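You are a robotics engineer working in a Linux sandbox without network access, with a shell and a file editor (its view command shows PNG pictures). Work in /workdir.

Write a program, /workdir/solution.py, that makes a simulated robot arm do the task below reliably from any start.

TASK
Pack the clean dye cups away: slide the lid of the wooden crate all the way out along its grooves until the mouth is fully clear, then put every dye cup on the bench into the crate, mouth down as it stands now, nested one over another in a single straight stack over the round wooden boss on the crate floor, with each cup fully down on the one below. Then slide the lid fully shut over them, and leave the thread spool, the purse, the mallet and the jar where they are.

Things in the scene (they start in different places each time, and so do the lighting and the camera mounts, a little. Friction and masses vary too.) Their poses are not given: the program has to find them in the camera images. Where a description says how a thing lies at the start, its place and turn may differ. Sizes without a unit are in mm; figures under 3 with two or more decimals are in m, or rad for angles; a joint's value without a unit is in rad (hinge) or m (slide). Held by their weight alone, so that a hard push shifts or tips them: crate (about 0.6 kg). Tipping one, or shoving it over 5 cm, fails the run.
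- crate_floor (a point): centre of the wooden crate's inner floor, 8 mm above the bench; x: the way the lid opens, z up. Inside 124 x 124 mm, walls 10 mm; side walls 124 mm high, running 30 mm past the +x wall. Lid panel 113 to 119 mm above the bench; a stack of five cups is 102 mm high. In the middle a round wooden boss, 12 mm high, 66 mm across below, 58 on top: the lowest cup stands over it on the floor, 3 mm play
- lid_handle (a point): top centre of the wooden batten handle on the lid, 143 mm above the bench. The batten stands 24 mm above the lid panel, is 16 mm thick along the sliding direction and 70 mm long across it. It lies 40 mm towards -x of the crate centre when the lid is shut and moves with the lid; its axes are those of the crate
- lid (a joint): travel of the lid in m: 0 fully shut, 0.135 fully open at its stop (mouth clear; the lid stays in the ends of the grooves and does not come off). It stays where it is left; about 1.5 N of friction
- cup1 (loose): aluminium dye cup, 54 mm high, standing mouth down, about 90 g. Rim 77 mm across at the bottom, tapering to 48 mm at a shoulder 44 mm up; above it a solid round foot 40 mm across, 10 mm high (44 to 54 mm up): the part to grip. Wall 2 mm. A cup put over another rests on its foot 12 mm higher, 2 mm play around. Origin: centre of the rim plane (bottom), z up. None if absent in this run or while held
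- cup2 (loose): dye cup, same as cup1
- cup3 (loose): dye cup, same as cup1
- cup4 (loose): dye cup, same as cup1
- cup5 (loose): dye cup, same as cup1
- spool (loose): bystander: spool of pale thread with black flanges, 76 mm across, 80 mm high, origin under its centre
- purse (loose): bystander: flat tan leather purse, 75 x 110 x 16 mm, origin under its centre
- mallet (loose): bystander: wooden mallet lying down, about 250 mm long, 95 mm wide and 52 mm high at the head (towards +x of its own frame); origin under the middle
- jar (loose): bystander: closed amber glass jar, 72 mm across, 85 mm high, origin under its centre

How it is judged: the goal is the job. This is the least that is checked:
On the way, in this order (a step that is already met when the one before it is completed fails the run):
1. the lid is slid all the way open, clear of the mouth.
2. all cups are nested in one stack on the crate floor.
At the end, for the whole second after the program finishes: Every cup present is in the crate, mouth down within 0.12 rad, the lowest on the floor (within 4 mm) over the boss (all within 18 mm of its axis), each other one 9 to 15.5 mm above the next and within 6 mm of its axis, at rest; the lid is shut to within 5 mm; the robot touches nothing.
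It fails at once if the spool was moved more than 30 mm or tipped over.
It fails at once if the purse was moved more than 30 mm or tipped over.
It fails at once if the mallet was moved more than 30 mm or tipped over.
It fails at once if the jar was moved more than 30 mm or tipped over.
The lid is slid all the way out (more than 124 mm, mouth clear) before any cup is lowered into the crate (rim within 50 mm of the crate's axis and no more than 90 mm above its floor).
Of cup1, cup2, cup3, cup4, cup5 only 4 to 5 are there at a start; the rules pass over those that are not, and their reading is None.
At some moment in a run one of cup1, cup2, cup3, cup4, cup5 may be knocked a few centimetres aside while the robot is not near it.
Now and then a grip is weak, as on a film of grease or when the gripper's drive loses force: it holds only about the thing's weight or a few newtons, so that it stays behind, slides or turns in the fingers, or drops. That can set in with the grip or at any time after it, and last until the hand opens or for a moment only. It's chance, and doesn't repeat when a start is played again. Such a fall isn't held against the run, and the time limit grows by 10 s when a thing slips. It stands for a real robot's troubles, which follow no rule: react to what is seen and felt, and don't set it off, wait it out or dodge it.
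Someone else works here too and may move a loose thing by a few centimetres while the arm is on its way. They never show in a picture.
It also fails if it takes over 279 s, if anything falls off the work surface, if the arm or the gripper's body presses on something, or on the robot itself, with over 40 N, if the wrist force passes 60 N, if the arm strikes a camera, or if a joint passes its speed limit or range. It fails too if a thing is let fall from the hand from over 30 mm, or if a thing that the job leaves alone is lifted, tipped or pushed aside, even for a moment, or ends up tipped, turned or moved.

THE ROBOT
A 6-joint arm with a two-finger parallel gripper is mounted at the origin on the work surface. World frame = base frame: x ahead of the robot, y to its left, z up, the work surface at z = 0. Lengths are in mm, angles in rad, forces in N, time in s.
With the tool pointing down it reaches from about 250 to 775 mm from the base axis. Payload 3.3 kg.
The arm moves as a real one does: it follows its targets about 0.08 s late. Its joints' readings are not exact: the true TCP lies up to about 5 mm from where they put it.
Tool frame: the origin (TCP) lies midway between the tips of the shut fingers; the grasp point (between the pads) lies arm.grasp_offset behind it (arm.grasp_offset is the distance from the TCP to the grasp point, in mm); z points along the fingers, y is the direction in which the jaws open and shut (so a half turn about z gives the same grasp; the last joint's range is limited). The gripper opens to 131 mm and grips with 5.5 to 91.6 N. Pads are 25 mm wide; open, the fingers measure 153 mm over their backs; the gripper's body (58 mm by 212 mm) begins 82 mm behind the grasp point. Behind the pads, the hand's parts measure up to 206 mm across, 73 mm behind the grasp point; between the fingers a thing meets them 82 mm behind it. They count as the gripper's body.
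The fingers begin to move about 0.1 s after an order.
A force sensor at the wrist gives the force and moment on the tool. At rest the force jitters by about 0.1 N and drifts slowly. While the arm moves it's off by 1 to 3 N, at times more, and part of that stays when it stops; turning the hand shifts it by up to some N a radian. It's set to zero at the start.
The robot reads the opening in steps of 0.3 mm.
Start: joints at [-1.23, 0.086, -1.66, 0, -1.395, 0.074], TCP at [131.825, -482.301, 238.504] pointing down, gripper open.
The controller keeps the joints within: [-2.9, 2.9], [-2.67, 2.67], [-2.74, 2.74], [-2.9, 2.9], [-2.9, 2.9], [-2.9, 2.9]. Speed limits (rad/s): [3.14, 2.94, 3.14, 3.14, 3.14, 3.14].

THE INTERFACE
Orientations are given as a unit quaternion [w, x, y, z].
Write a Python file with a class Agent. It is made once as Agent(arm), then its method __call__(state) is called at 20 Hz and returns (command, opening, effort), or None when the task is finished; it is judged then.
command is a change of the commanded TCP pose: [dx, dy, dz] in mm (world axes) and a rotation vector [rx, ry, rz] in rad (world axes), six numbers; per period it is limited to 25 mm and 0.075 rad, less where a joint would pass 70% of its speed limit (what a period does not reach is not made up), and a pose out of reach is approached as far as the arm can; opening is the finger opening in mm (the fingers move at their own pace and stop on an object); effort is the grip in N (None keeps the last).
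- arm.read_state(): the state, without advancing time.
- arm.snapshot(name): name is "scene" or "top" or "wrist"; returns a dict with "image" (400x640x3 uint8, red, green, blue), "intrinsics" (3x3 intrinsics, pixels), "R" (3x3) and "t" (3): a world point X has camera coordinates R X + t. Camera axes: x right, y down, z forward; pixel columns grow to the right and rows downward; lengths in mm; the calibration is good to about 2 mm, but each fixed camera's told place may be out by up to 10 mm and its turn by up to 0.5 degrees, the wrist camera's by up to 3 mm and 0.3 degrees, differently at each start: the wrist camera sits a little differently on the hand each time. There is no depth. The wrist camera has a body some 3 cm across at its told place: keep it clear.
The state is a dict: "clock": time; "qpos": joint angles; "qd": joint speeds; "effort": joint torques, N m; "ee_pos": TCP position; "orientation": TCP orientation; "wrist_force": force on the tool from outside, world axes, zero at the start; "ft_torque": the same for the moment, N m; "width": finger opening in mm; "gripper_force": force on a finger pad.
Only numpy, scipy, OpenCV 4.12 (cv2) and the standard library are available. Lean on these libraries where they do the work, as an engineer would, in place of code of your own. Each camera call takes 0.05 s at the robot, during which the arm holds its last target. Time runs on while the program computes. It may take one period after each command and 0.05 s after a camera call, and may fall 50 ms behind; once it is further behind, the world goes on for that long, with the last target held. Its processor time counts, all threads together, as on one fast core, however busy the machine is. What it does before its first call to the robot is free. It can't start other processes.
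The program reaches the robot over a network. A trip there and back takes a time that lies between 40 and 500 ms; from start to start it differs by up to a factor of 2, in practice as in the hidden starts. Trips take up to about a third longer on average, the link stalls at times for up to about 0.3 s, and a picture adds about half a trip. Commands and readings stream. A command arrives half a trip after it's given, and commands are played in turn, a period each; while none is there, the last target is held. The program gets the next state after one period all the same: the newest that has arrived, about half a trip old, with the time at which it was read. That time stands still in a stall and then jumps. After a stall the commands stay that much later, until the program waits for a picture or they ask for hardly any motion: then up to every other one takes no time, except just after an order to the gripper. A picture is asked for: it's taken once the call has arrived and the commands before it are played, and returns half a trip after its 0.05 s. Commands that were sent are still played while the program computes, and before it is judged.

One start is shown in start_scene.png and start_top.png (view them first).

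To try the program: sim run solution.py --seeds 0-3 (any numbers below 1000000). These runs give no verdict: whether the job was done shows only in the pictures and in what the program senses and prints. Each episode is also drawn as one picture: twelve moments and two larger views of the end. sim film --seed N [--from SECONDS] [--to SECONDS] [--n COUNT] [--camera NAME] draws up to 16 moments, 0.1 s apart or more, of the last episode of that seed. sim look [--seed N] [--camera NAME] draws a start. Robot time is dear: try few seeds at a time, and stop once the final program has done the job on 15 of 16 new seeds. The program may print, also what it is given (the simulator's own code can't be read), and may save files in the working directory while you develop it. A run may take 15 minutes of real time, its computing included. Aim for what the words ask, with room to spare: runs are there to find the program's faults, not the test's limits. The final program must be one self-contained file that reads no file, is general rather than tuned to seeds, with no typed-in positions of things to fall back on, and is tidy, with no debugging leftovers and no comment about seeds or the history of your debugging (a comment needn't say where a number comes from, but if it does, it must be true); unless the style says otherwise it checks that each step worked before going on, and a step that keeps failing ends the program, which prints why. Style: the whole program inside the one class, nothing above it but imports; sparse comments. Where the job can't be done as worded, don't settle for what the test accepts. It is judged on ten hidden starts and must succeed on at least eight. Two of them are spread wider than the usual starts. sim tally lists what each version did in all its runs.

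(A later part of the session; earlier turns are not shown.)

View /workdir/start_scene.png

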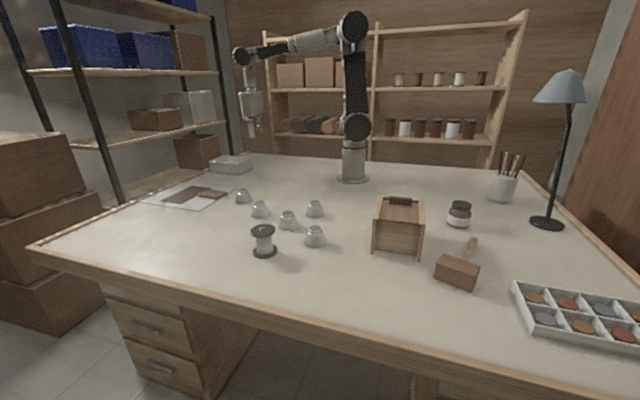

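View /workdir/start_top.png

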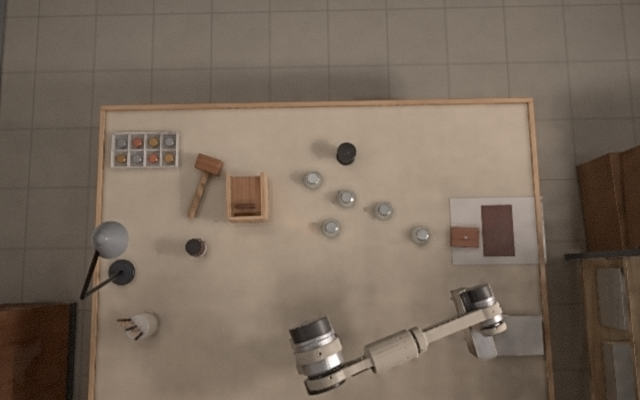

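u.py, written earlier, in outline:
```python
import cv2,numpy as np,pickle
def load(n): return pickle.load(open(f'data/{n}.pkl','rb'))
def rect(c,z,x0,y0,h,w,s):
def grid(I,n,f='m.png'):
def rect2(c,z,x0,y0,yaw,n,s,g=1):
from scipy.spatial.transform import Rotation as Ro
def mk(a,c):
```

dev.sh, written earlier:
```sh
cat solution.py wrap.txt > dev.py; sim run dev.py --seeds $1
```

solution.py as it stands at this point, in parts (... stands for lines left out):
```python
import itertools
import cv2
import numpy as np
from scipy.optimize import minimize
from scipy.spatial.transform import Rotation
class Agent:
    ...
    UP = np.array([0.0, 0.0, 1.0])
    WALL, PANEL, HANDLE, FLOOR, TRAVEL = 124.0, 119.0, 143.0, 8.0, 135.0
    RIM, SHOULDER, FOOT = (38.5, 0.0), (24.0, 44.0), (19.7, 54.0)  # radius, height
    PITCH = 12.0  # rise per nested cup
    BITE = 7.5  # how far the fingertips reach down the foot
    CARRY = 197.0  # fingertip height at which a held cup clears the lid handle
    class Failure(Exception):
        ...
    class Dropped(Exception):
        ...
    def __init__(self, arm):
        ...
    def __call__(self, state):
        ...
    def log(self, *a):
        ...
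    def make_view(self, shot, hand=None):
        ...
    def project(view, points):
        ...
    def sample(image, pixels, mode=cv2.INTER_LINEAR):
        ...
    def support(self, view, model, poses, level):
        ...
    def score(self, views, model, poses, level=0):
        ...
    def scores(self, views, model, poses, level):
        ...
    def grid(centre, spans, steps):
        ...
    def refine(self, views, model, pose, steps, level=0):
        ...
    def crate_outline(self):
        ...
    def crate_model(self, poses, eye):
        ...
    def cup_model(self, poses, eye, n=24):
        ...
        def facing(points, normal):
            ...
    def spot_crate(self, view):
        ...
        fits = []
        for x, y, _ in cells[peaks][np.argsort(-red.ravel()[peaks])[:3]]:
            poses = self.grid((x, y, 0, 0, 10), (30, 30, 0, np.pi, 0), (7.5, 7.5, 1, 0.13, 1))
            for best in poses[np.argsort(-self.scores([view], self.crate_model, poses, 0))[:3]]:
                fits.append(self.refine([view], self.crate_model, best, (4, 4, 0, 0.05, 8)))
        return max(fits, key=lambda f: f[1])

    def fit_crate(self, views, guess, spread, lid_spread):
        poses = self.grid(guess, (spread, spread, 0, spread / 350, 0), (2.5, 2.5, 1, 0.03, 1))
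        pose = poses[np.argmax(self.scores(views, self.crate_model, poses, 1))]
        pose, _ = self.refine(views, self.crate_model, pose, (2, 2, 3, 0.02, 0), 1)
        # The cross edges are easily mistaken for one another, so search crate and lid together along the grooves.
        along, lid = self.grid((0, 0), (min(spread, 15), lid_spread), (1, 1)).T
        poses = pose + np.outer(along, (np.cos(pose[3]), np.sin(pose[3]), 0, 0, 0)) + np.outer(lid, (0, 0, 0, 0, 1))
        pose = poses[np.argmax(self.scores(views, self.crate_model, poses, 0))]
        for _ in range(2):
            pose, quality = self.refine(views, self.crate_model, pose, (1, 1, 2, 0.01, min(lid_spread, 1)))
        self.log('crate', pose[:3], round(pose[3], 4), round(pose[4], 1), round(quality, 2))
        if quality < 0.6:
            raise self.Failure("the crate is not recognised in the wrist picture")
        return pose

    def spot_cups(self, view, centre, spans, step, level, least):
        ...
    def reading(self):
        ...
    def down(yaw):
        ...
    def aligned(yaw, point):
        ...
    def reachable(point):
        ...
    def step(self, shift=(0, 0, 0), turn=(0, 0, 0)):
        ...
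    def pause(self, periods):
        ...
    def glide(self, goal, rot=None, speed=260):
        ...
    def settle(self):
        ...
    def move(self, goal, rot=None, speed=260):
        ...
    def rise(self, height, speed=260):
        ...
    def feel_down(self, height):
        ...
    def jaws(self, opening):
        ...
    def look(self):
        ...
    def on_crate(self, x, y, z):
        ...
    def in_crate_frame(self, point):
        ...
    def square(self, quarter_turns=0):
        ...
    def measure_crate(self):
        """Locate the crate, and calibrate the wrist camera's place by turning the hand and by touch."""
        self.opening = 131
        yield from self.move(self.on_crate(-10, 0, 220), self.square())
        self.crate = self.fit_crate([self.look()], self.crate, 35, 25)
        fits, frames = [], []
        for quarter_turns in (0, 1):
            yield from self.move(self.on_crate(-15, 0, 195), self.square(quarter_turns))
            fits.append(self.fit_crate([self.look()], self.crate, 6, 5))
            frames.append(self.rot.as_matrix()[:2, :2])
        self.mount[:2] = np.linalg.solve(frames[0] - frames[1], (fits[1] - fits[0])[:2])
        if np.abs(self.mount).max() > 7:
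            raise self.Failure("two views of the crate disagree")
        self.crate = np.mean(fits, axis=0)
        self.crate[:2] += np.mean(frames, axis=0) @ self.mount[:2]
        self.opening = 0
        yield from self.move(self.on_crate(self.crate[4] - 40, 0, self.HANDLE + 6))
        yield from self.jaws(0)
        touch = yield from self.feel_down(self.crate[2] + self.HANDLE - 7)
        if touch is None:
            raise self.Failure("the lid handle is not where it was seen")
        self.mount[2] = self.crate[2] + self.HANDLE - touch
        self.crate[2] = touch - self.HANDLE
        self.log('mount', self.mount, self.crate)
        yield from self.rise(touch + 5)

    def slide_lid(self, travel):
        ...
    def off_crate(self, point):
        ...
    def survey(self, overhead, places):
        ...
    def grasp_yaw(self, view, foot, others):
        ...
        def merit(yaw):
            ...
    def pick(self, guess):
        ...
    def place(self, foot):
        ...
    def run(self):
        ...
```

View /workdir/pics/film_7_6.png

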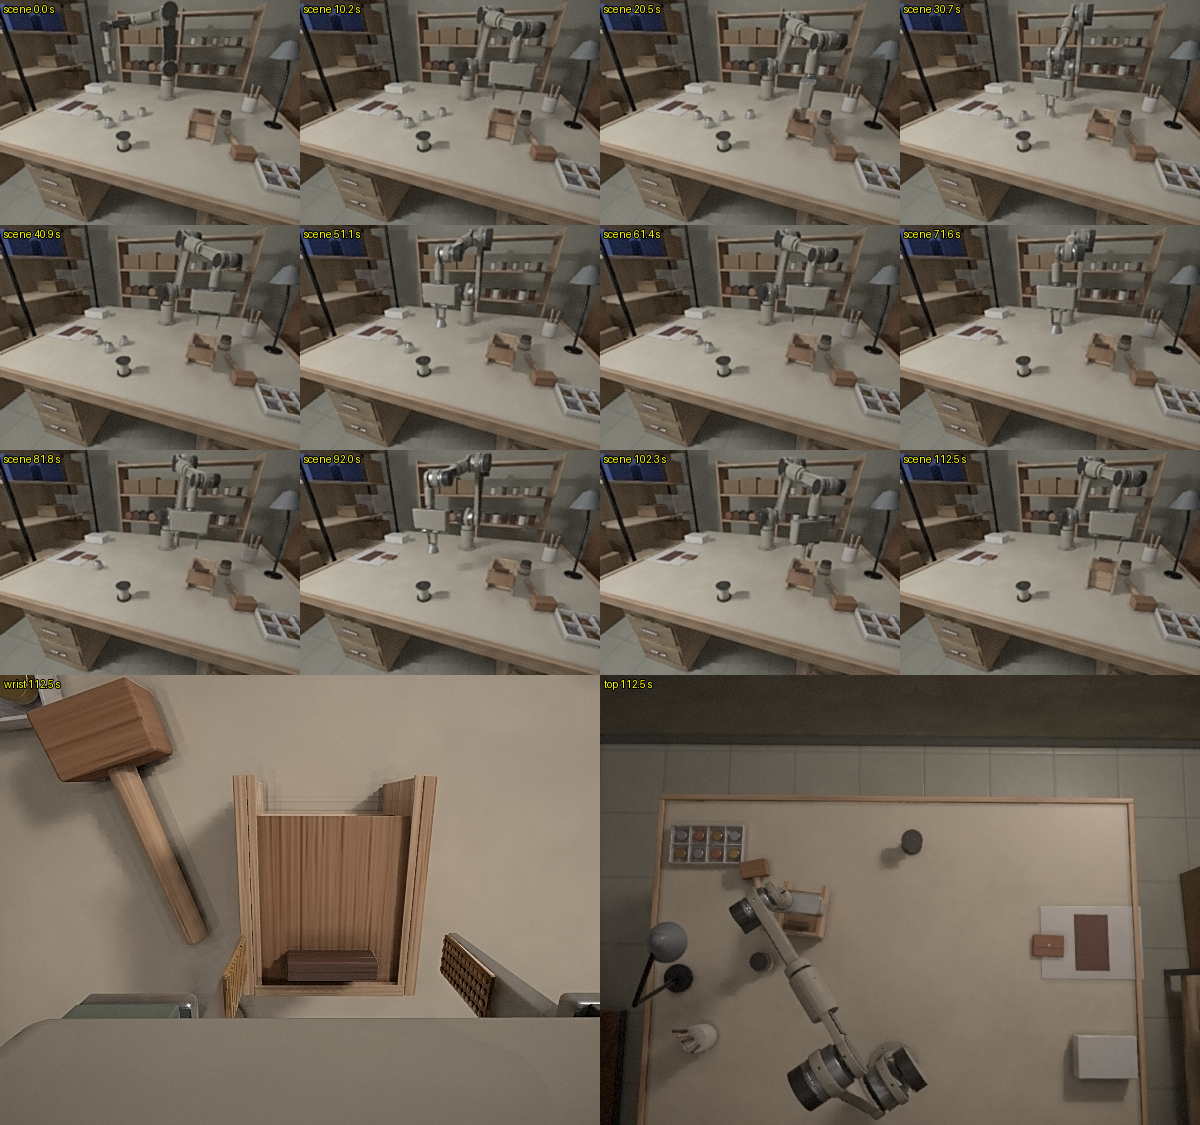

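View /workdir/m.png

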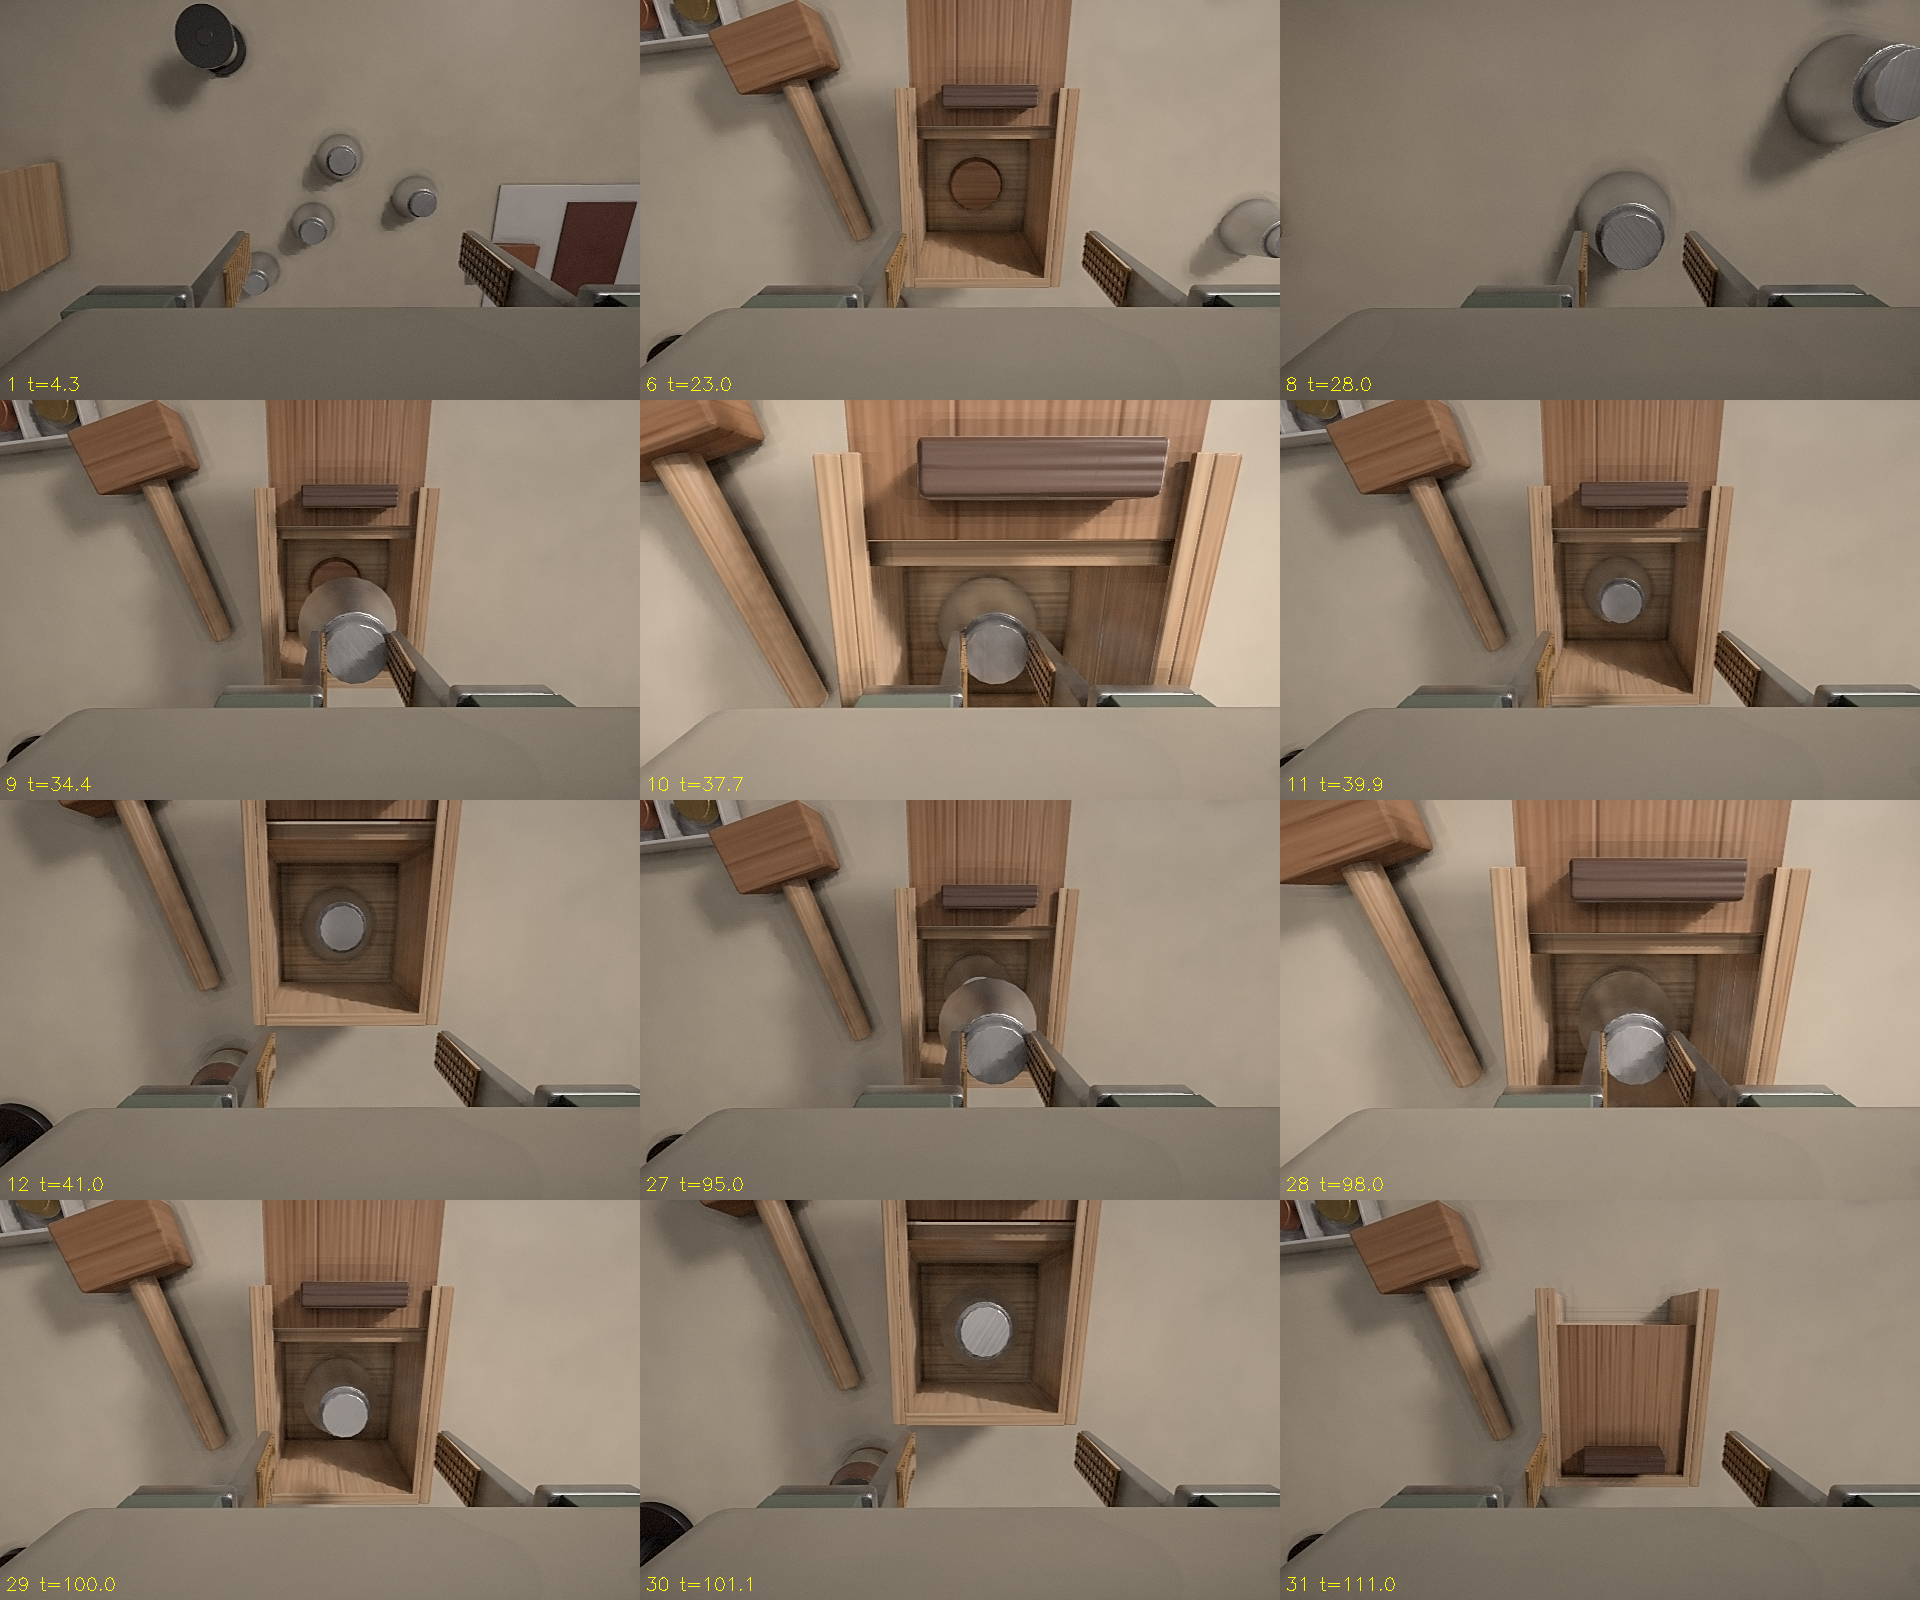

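```bash
cd /workdir; python3 - <<'E'
s=open('solution.py').read()
s=s.replace("def fit_crate(self, views, guess, spread, lid_spread):","def fit_crate(self, views, guess, spread, lid_spread, lift=0):")
s=s.replace("(2, 2, 3, 0.02, 0), 1)","(2, 2, lift, 0.02, 0), 1)").replace("(1, 1, 2, 0.01, min(lid","(1, 1, lift, 0.01, min(lid")
s=s.replace("self.crate, 35, 25)","self.crate, 35, 25, lift=3)").replace("self.crate, 6, 5))","self.crate, 6, 5, lift=2))")
open('solution.py','w').write(s)
E
cat > t5.py <<'E'
from u import *
from solution import Agent
a=Agent(None);a.log=lambda *x:0
P,L=load('r519_307')
for n,i in enumerate((11,17,23,29)):
    a.mount=P[i]['mount'];a.crate=P[i]['crate'].copy();a.crate[2]=3.28;V=[]
    for c in P[i:i+2]:
        v=mk(a,c);f=a.fit_crate([v],a.crate,4,0);f2=a.fit_crate([v],a.crate,4,0,2)
        g=np.r_[a.on_crate(0,0,62+12*n),0,0];G=a.grid(g,(5,5,0,0,0),(.5,.5,1,1,1));g=G[np.argmax(a.scores([v],a.cup_model,G,0))]
        print(f-a.crate,f2-a.crate,a.in_crate_frame(g),a.in_crate_frame(a.refine([v],a.cup_model,g,(1,1,3,0,0))[0]));v['eye'][:2]-=(f-a.crate)[:2];V.append(v)
    print(a.in_crate_frame(a.refine(V,a.cup_model,g,(1,1,3,0,0))[0])-[0,0,62+12*n])
E
python3 t5.py; rm data/r*.txt; time sh dev.sh 0-3; grep -E "DROP|mount|touch err|stack|held|grip|unsett|free" data/r*.txt | cut -c6-
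```

```text
[ 0.32 -0.54  0.    0.01  0.  ] [ 0.37 -0.54 -0.51  0.01  0.  ] [ 0.05 -0.5  62.  ] [ 0.02 -0.6  62.22]
[-0.1   0.89  0.    0.    0.  ] [-0.27  0.36 -1.03  0.01  0.  ] [-1.05  0.39 62.  ] [-1.13 -0.52 52.98]
[-0.93 -0.57 -2.09]
[ 0.38 -0.36  0.    0.    0.  ] [ 0.38 -0.42 -0.14  0.    0.  ] [-0.94 -0.6  74.  ] [-2.46 -1.41 66.13]
[-0.7   0.72  0.    0.    0.  ] [-0.39  0.16 -0.94 -0.01  0.  ] [-0.5  -0.05 74.  ] [-0.44 -0.2  68.91]
[-0.81 -0.84 -1.59]
[ 0.14 -0.47  0.   -0.    0.  ] [ 0.16 -0.51 -0.19 -0.    0.  ] [-1.94 -0.7  86.  ] [-1.77 -0.62 86.13]
[-0.4   0.71  0.   -0.    0.  ] [-0.41  0.2  -1.19 -0.    0.  ] [-1.49 -0.15 86.  ] [-1.44 -0.39 83.82]
[-1.02 -0.53 -0.89]
[ 0.22 -0.18  0.   -0.    0.  ] [ 0.2  -0.07  0.49  0.    0.  ] [-1.94 -0.7  98.  ] [-1.75 -0.7  97.65]
[-0.28  0.43  0.   -0.    0.  ] [-0.3   0.23 -1.13 -0.    0.  ] [-2.49 -0.25 98.  ] [-2.08 -0.3  95.4 ]
[-2.31 -0.61 -1.22]
seed 0: ran (122.13 s, 1.96 s of it while the program computed)
  peaks (forces smoothed over 0.04 s; joint_speed as a share of its limit): {'wrist_N': 22.5, 'joint_speed': 0.41}; upsets: ['cup2 knocked at 41.4 s']
  printed:
    r630_129
    Done: 5 cups packed, lid shut.
seed 1: ran (130.41 s, 1.72 s of it while the program computed)
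  peaks (forces smoothed over 0.04 s; joint_speed as a share of its limit): {'wrist_N': 19.69, 'joint_speed': 0.42}; upsets: ['cup4 knocked at 34.6 s']
  printed:
    r437_329
    Stopped: the lid stays at -2 mm instead of 0 mm
seed 2: ran (139.17 s, 2.05 s of it while the program computed)
  peaks (forces smoothed over 0.04 s; joint_speed as a share of its limit): {'wrist_N': 16.46, 'joint_speed': 0.42}; upsets: ['cup5 knocked at 46.1 s', 'cup1 was moved 19 mm at 49.9 s']
  printed:
    r607_295
    Done: 5 cups packed, lid shut.
seed 3: ran (54.41 s, 1.06 s of it while the program computed)
  peaks (forces smoothed over 0.04 s; joint_speed as a share of its limit): {'wrist_N': 17.71, 'joint_speed': 0.4}; upsets: ['cup1 was moved 25 mm at 5.2 s', 'cup5 knocked at 28.8 s']
  printed:
    r561_319
    Stopped: a cup cannot be gripped
seed 0 drawn, picture: /workdir/pics/film_11_0.png
seed 1 drawn, picture: /workdir/pics/film_11_1.png
seed 2 drawn, picture: /workdir/pics/film_11_2.png
seed 3 drawn, picture: /workdir/pics/film_11_3.png
4 run
r437_329.txt:15.7 #5 mount [0.51 2.33 0.  ] [443.67 310.98   3.1    0.18   5.02]
r437_329.txt:27.8 #8 free z (array([511.51,   2.82,  55.7 ,   0.  ,   0.  ]), np.float64(1.2956581135425278))
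r437_329.txt:30.1 #8 grip 39.19799999999999 20.00048572095693 [511.96   2.77  49.8 ]
r437_329.txt:33.9 #9 held [ 0.18 -0.   -7.3 ] [-0.1   0.18 -7.3 ] [-0.01  0.01] 0.9290508440484129
r437_329.txt:37.5 #9 touch err -3.1695365327245284
r437_329.txt:41.0 #12 stack [-0.24 -0.7  -3.65] 1.5428114170705587
r437_329.txt:46.5 #14 free z (array([ 684.61, -150.12,   56.68,    0.  ,    0.  ]), np.float64(1.2920050639394438))
r437_329.txt:48.9 #14 grip 39.19799999999999 20.000639855861664 [ 684.71 -150.29   49.8 ]
r437_329.txt:54.1 #15 held [ 0.13 -0.   -7.31] [ 0.04  0.24 -7.31] [-0.  0.] 1.0996345522812074
r437_329.txt:57.3 #15 touch err -0.7370547124890408
r437_329.txt:60.8 #18 stack [ 0.26 -0.99 -4.1 ] 1.6967321649266518
r437_329.txt:67.7 #20 free z (array([ 369.71, -299.89,   54.92,    0.  ,    0.  ]), np.float64(1.184457906880035))
r437_329.txt:69.9 #20 grip 39.19799999999999 20.00045337161282 [ 369.15 -299.59   49.79]
r437_329.txt:75.8 #21 held [-0.12  0.   -7.31] [ 0.54  0.06 -7.31] [-0.01  0.  ] 1.087160613760964
r437_329.txt:79.1 #21 touch err -3.0540094872316104
r437_329.txt:82.6 #24 stack [ 0.85 -1.15 -2.92] 1.6165737495188814
r437_329.txt:89.1 #26 free z (array([ 587.61, -390.21,   53.79,    0.  ,    0.  ]), np.float64(1.2951095969714301))
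r437_329.txt:91.4 #26 grip 39.19799999999999 20.00082939863205 [ 588.29 -389.96   49.76]
r437_329.txt:97.9 #27 held [ 0.08 -0.   -7.34] [ 0.25  0.16 -7.34] [-0.02  0.01] 1.0733108656301258
r437_329.txt:100.8 #27 touch err -0.6992612620806256
r437_329.txt:104.7 #30 stack [ 1.61 -0.78 -0.82] 1.5119121024031579
r561_319.txt:13.1 #4 mount [-0.68  0.27  0.68] [561.45 332.07   3.33  -0.     0.85]
r561_319.txt:25.9 #7 free z (array([511.47, -48.46,  56.99,   0.  ,   0.  ]), np.float64(0.7458196629048216))
r561_319.txt:28.1 #7 grip 39.19799999999999 19.99976746388711 [511.24 -48.77  50.04]
r561_319.txt:32.3 #8 held [ 0.06 -0.   -7.28] [-1.85 -0.98 -7.28] [-0.04  0.05] 0.9877977521643349
r561_319.txt:35.4 #8 touch err 0.17853456205698137
r561_319.txt:38.6 #11 stack [-3.41 -1.07 -6.05] 1.3887533280844016
r607_295.txt:17.3 #5 mount [ 2.38 -0.76 -1.72] [594.48 293.83   3.43  -0.25  12.06]
r607_295.txt:29.9 #8 free z (array([ 605.28, -130.96,   56.68,    0.  ,    0.  ]), np.float64(1.3895248957032715))
r607_295.txt:32.3 #8 grip 39.19799999999999 20.00015532499674 [ 605.44 -130.9    50.14]
r607_295.txt:36.8 #9 held [ 0.04 -0.   -7.29] [-0.    0.24 -7.29] [ 0. -0.] 1.1256905683063376
r607_295.txt:40.0 #9 touch err -0.06307467560950641
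r607_295.txt:43.5 #12 stack [ 0.63 -1.03 -3.85] 1.6881097669241798
r607_295.txt:48.4 #14 free z (array([ 459.39, -104.18,   57.61,    0.  ,    0.  ]), np.float64(1.4362773840930199))
r607_295.txt:50.6 #14 grip 39.19799999999999 19.999958449043334 [ 459.6  -103.98   50.14]
r607_295.txt:55.2 #15 held [ 0.09 -0.   -7.29] [-0.37 -0.7  -7.29] [-0.02  0.02] 1.0907058619698837
r607_295.txt:58.6 #15 touch err -2.998331674177905
r607_295.txt:63.0 #18 stack [ 0.38 -1.26 -2.57] 1.7632423662451786
r607_295.txt:68.4 #20 free z (array([ 533.33, -209.17,   57.89,    0.  ,    0.  ]), np.float64(1.3713535458159354))
r607_295.txt:70.6 #20 grip 39.19799999999999 20.000386289320886 [ 533.41 -209.14   50.13]
r607_295.txt:75.7 #21 held [ 0.06 -0.   -7.31] [ 0.03  0.22 -7.31] [0.   0.03] 1.1313546394365412
r607_295.txt:78.7 #21 touch err 0.12159191353133281
r607_295.txt:83.0 #24 stack [ 0.57 -0.99 -2.6 ] 1.8348699992576862
r607_295.txt:89.5 #26 free z (array([ 452.95, -315.56,   57.26,    0.  ,    0.  ]), np.float64(1.5061371671086612))
r607_295.txt:91.6 #26 grip 39.19799999999999 20.00067693879828 [ 453.   -315.61   50.12]
r607_295.txt:97.5 #27 held [ 0.04 -0.   -7.32] [-0.36 -0.76 -7.32] [-0.02  0.01] 1.078354173733877
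r607_295.txt:100.4 #27 touch err 0.20245593422959018
r607_295.txt:104.7 #30 stack [ 1.33 -0.71 -2.91] 1.7593056475415785
r607_295.txt:112.2 #32 free z (array([ 486.89, -430.97,   56.2 ,    0.  ,    0.  ]), np.float64(1.5057047724908392))
r607_295.txt:114.3 #32 grip 39.19799999999999 20.000753946551413 [ 487.31 -430.98   50.13]
r607_295.txt:121.0 #33 held [-0.   -0.   -7.31] [ 0.05  0.56 -7.31] [-0.  0.] 1.1332261894379274
r607_295.txt:123.7 #33 touch err -0.1123543459338947
r607_295.txt:127.7 #36 stack [ 1.2  -0.89 -2.64] 1.673960555753112
r630_129.txt:11.9 #4 mount [ 2.13 -0.68 -1.04] [626.77 130.84   3.35  -0.28  15.78]
r630_129.txt:31.3 #8 free z (array([607.82, -22.23,  57.55,   0.  ,   0.  ]), np.float64(1.1591881653845897))
r630_129.txt:33.4 #8 grip 39.19799999999999 19.999750784336356 [607.72 -22.12  50.03]
r630_129.txt:36.5 #9 held [ 0.14 -0.   -7.32] [-0.11  0.87 -7.32] [0.   0.02] 1.259339796154202
r630_129.txt:39.7 #9 touch err -0.15002707105179525
r630_129.txt:43.1 #12 stack [-0.28  0.23 -2.78] 1.5698881798246866
r630_129.txt:47.1 #14 free z (array([ 590.03, -128.43,   56.38,    0.  ,    0.  ]), np.float64(1.3217293033097157))
r630_129.txt:49.2 #14 grip 39.19799999999999 20.000067622917115 [ 589.96 -128.5    50.04]
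r630_129.txt:52.8 #15 held [ 0.07  0.   -7.31] [ 0.71 -1.06 -7.31] [-0.02  0.02] 1.1308432999476965
r630_129.txt:55.8 #15 touch err -0.1043117265390805
r630_129.txt:59.2 #18 stack [ 0.11  0.57 -3.03] 1.7521245707884345
r630_129.txt:63.5 #20 free z (array([ 454.59, -159.12,   56.84,    0.  ,    0.  ]), np.float64(1.406223001748963))
r630_129.txt:65.6 #20 grip 39.19799999999999 20.000272511970252 [ 454.66 -159.31   50.03]
r630_129.txt:69.5 #21 held [ 0.09 -0.   -7.32] [ 1.52  1.35 -7.32] [0.03 0.04] 1.2473389513164606
r630_129.txt:72.3 #21 touch err 0.30953051239617935
r630_129.txt:75.6 #24 stack [ 1.13  0.42 -0.38] 1.7958362722610803
r630_129.txt:80.8 #26 free z (array([ 525.05, -241.67,   56.49,    0.  ,    0.  ]), np.float64(1.2913562119158257))
r630_129.txt:82.9 #26 grip 39.19799999999999 19.999868319791858 [ 525.18 -241.99   50.03]
r630_129.txt:87.1 #27 held [ 0.03 -0.   -7.32] [ 1.4  -0.49 -7.32] [-0.01  0.04] 1.1233591659843747
r630_129.txt:89.9 #27 touch err -0.005563031114149908
r630_129.txt:93.1 #30 stack [ 1.08  0.31 -1.6 ] 1.7992274820769973
r630_129.txt:97.9 #32 free z (array([ 454.09, -272.08,   56.85,    0.  ,    0.  ]), np.float64(1.396576591028043))
r630_129.txt:100.0 #32 grip 39.19799999999999 20.000691516324878 [ 454.37 -272.17   50.05]
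r630_129.txt:104.6 #33 held [ 0.02 -0.   -7.3 ] [ 0.35  0.96 -7.3 ] [0.02 0.03] 1.2152199453097925
r630_129.txt:107.4 #33 touch err -2.8747905387607062
r630_129.txt:110.7 #36 stack [ 0.37  0.4  -0.72] 1.6756460879254642

real	3m46.351s
user	0m0.026s
sys	0m0.005s
```

```bash
cd /workdir; tail -22 data/r561_319.txt; tail -5 data/r437_329.txt; head -24 data/r630_129.txt; python3 -c "
from u import *
P,L=load('r437_329');print(len(P))
for s in L:
  if 36<s['clock']<38.2: print(round(s['clock'],2),s['cmd'],s['ee_pos'],s['wrist_force'],s['width'],round(s['gripper_force'],1))
Q,_=load('r561_319');print(len(Q))
grid([c['image'] for c in [Q[7],Q[12],Q[13],Q[15],Q[-1],P[-1]]],3)
"
```

View /workdir/m.png

```text
12.9 #4 contact 146.33 [-3.56 -6.11 13.43] -0.3
13.1 #4 mount [-0.68  0.27  0.68] [561.45 332.07   3.33  -0.     0.85]
21.4 #5 crate [562.03 331.36   3.33] 0.0015 134.0 1.65
24.2 #6   cup [ 598.22 -182.55   57.33] 1.36
24.2 #6   cup [506.53 -53.93  57.33] 1.34
25.9 #7   cup [511.3  -48.73  57.33] 0.75
25.9 #7 free z (array([511.47, -48.46,  56.99,   0.  ,   0.  ]), np.float64(0.7458196629048216))
28.1 #7 grip 39.19799999999999 19.99976746388711 [511.24 -48.77  50.04]
32.3 #8 held [ 0.06 -0.   -7.28] [-1.85 -0.98 -7.28] [-0.04  0.05] 0.9877977521643349
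32.3 #8 crate [561.95 331.19   3.33] 0.0028 134.0 1.36
34.1 #8 above [561.89 331.19  58.04] [561.72 330.99  67.18] [-1.49 -0.12 -1.3 ]
35.2 #8 contact 58.22 [-3.72 -1.49 14.46] -1.3
35.4 #8 touch err 0.17853456205698137
38.6 #11 stack [-3.41 -1.07 -6.05] 1.3887533280844016
42.5 #12   cup [ 501.43 -254.78   57.33] 1.38
42.5 #12   cup [ 573.5  -115.69   57.33] 1.25
45.7 #14   cup [ 573.47 -113.85   57.33] 1.27
45.7 #14   cup [ 501.64 -254.87   57.33] 0.83
48.3 #16   cup [ 573.91 -115.01   57.33] 1.44
48.3 #16   cup [ 501.36 -255.44   57.33] 0.94
50.8 #18   cup [ 572.86 -113.81   57.33] 1.37
50.8 #18   cup [ 500.97 -255.35   57.33] 0.88
100.8 #27 touch err -0.6992612620806256
104.7 #30 stack [ 1.61 -0.78 -0.82] 1.5119121024031579
114.6 #31 crate [442.42 310.55   3.1 ] 0.1847 -2.2 1.93
121.8 #32 crate [442.61 310.46   3.1 ] 0.185 -2.2 1.98
128.9 #33 crate [442.45 310.48   3.1 ] 0.1864 -2.2 2.03
0.0 #0   cup [ 457.92 -272.83   54.  ] 1.08
0.0 #0   cup [610.41 -24.6   54.  ] 1.03
0.0 #0   cup [ 592.37 -255.6    54.  ] 1.02
0.0 #0   cup [ 594.14 -131.33   54.  ] 0.99
0.0 #0   cup [ 459.6  -160.96   54.  ] 1.0
4.1 #1   cup [ 590.21 -252.86   54.  ] 1.24
4.1 #1   cup [604.78 -21.53  54.  ] 1.42
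4.1 #1   cup [ 586.98 -127.5    54.  ] 1.38
4.1 #1   cup [ 454.1  -271.66   54.  ] 1.29
4.1 #1   cup [ 451.73 -160.03   54.  ] 1.28
6.6 #2 crate [624.56 130.68   2.84] -0.282 16.1 2.06
7.6 #3 crate [624.53 130.77   2.86] -0.2801 16.2 2.03
10.0 #4 crate [626.83 128.6    1.77] -0.2866 15.3 1.88
11.7 #4 contact 146.35 [ -8.17 -14.38  11.99] 0.2
11.9 #4 mount [ 2.13 -0.68 -1.04] [626.77 130.84   3.35  -0.28  15.78]
19.9 #5 crate [626.26 129.84   3.35] -0.2767 125.8 1.65
27.0 #6 crate [626.11 130.33   3.35] -0.2801 136.1 1.67
28.5 #7   cup [ 590.91 -127.79   57.35] 1.26
28.5 #7   cup [609.04 -21.85  57.35] 1.34
31.3 #8   cup [607.82 -22.22  57.35] 1.16
31.3 #8 free z (array([607.82, -22.23,  57.55,   0.  ,   0.  ]), np.float64(1.1591881653845897))
33.4 #8 grip 39.19799999999999 19.999750784336356 [607.72 -22.12  50.03]
36.5 #9 held [ 0.14 -0.   -7.32] [-0.11  0.87 -7.32] [0.   0.02] 1.259339796154202
36.5 #9 crate [626.09 130.69   3.35] -0.278 136.1 1.36
34
36.01 [443.73 310.66  63.95] [444.13 311.04  66.56] [ 0.8   6.04 -0.57] 39.19799999999999 14.7
36.06 [443.73 310.66  63.56] [444.07 310.99  65.83] [ 1.2   6.   -0.88] 39.19799999999999 14.7
36.11 [443.73 310.66  62.86] [443.87 310.83  65.02] [ 0.9   5.7  -1.15] 39.19799999999999 14.7
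36.16 [443.73 310.66  62.16] [443.64 310.64  64.51] [ 0.93  6.18 -1.38] 39.19799999999999 14.7
36.21 [443.73 310.66  61.51] [443.58 310.59  64.28] [ 1.05  5.86 -1.1 ] 39.19799999999999 14.7
36.26 [443.73 310.66  61.28] [443.7  310.69  64.02] [ 0.92  6.15 -0.53] 39.19799999999999 14.7
36.31 [443.73 310.66  61.02] [443.81 310.78  63.51] [ 1.32  5.99 -1.01] 39.19799999999999 14.7
36.36 [443.73 310.66  60.51] [443.8  310.78  62.8 ] [ 1.18  5.69 -0.69] 39.19799999999999 14.7
36.41 [443.73 310.66  59.81] [443.69 310.68  62.07] [ 1.39  5.54 -0.97] 39.19799999999999 14.7
36.46 [443.73 310.66  59.11] [443.56 310.58  61.56] [ 1.08  5.7  -0.71] 39.19799999999999 14.7
36.51 [443.73 310.66  58.56] [443.6  310.49  61.22] [ 0.96  5.88 -0.81] 39.19799999999999 14.7
36.56 [443.73 310.66  58.22] [443.76 310.48  60.84] [ 1.08  6.12 -1.02] 39.19799999999999 14.7
36.61 [443.73 310.66  57.84] [443.89 310.48  60.29] [ 0.71  5.99 -0.73] 39.19799999999999 14.7
36.66 [443.73 310.66  57.29] [443.9  310.43  59.61] [ 1.01  5.88 -0.71] 39.19799999999999 14.7
36.71 [443.73 310.66  56.61] [443.84 310.34  58.97] [ 1.3   5.81 -0.77] 39.19799999999999 14.7
36.76 [443.73 310.66  55.97] [443.77 310.28  58.47] [ 1.05  5.91 -0.8 ] 39.19799999999999 14.7
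36.81 [443.73 310.66  55.47] [443.79 310.29  58.08] [ 0.8   5.78 -0.75] 39.19799999999999 14.7
36.86 [443.73 310.66  55.08] [443.89 310.36  57.72] [0.93 5.29 1.37] 39.19799999999999 14.7
36.91 [443.73 310.66  54.72] [444.01 310.46  57.28] [0.92 5.16 1.89] 39.476 14.7
36.96 [443.73 310.66  54.28] [444.06 310.5   56.71] [1.09 5.47 2.08] 39.476 14.7
37.01 [443.73 310.66  53.71] [444.03 310.48  56.13] [1.17 5.41 1.95] 39.476 14.7
37.06 [443.73 310.66  53.13] [443.99 310.45  55.63] [0.85 5.61 1.5 ] 39.476 14.7
37.11 [443.73 310.66  52.63] [443.98 310.44  55.21] [1.08 6.03 2.16] 39.476 15.0
37.16 [443.73 310.66  52.21] [444.05 310.48  54.92] [0.62 5.32 7.14] 39.476 15.8
37.21 [443.73 310.66  52.21] [444.17 310.55  54.75] [ 0.74  3.91 11.62] 39.476 15.9
37.26 [443.73 310.66  52.21] [444.31 310.6   54.63] [ 0.05  3.33 15.46] 39.754 15.9
37.31 [443.73 310.66  52.59] [444.57 310.65  54.55] [ 0.39  3.12 17.89] 39.754 15.7
37.36 [443.73 310.66  53.42] [444.77 310.69  54.52] [ 0.29  3.   19.21] 39.754 15.3
37.41 [443.73 310.66  54.25] [444.83 310.71  54.52] [ 0.47  2.85 18.94] 39.754 14.9
37.46 [443.73 310.66  54.63] [444.83 310.71  54.52] [ 0.43  2.81 18.93] 39.754 14.8
37.74 [443.73 310.66  54.63] [444.83 310.71  54.52] [ 0.41  2.72 18.86] 39.754 14.7
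37.79 [443.73 310.66  54.63] [444.83 310.71  54.52] [ 0.47  2.73 18.81] 39.754 14.7
37.84 [443.73 310.66  54.63] [444.83 310.71  54.52] [ 0.47  2.79 18.88] 39.754 14.7
37.89 [443.73 310.66  54.63] [444.83 310.71  54.52] [ 0.36  2.78 18.88] 39.754 14.7
37.94 [443.73 310.66  54.63] [444.82 310.8   54.48] [ 1.28  8.97 10.7 ] 41.422 4.1
37.99 [443.73 310.66  54.63] [444.68 310.68  54.34] [1.14 6.49 0.81] 48.928 0.0
38.04 [443.73 310.66  54.63] [444.63 310.63  54.29] [1.05 6.12 0.45] 53.653999999999996 0.0
38.09 [443.73 310.66  54.63] [444.62 310.61  54.27] [1.12 6.06 0.26] 55.044 0.0
38.14 [443.73 310.66  55.63] [444.61 310.61  54.27] [1.1  5.97 0.29] 55.599999999999994 0.0
38.19 [443.73 310.66  58.43] [444.62 310.61  54.27] [1.13 6.04 0.  ] 55.878 0.0
20
```

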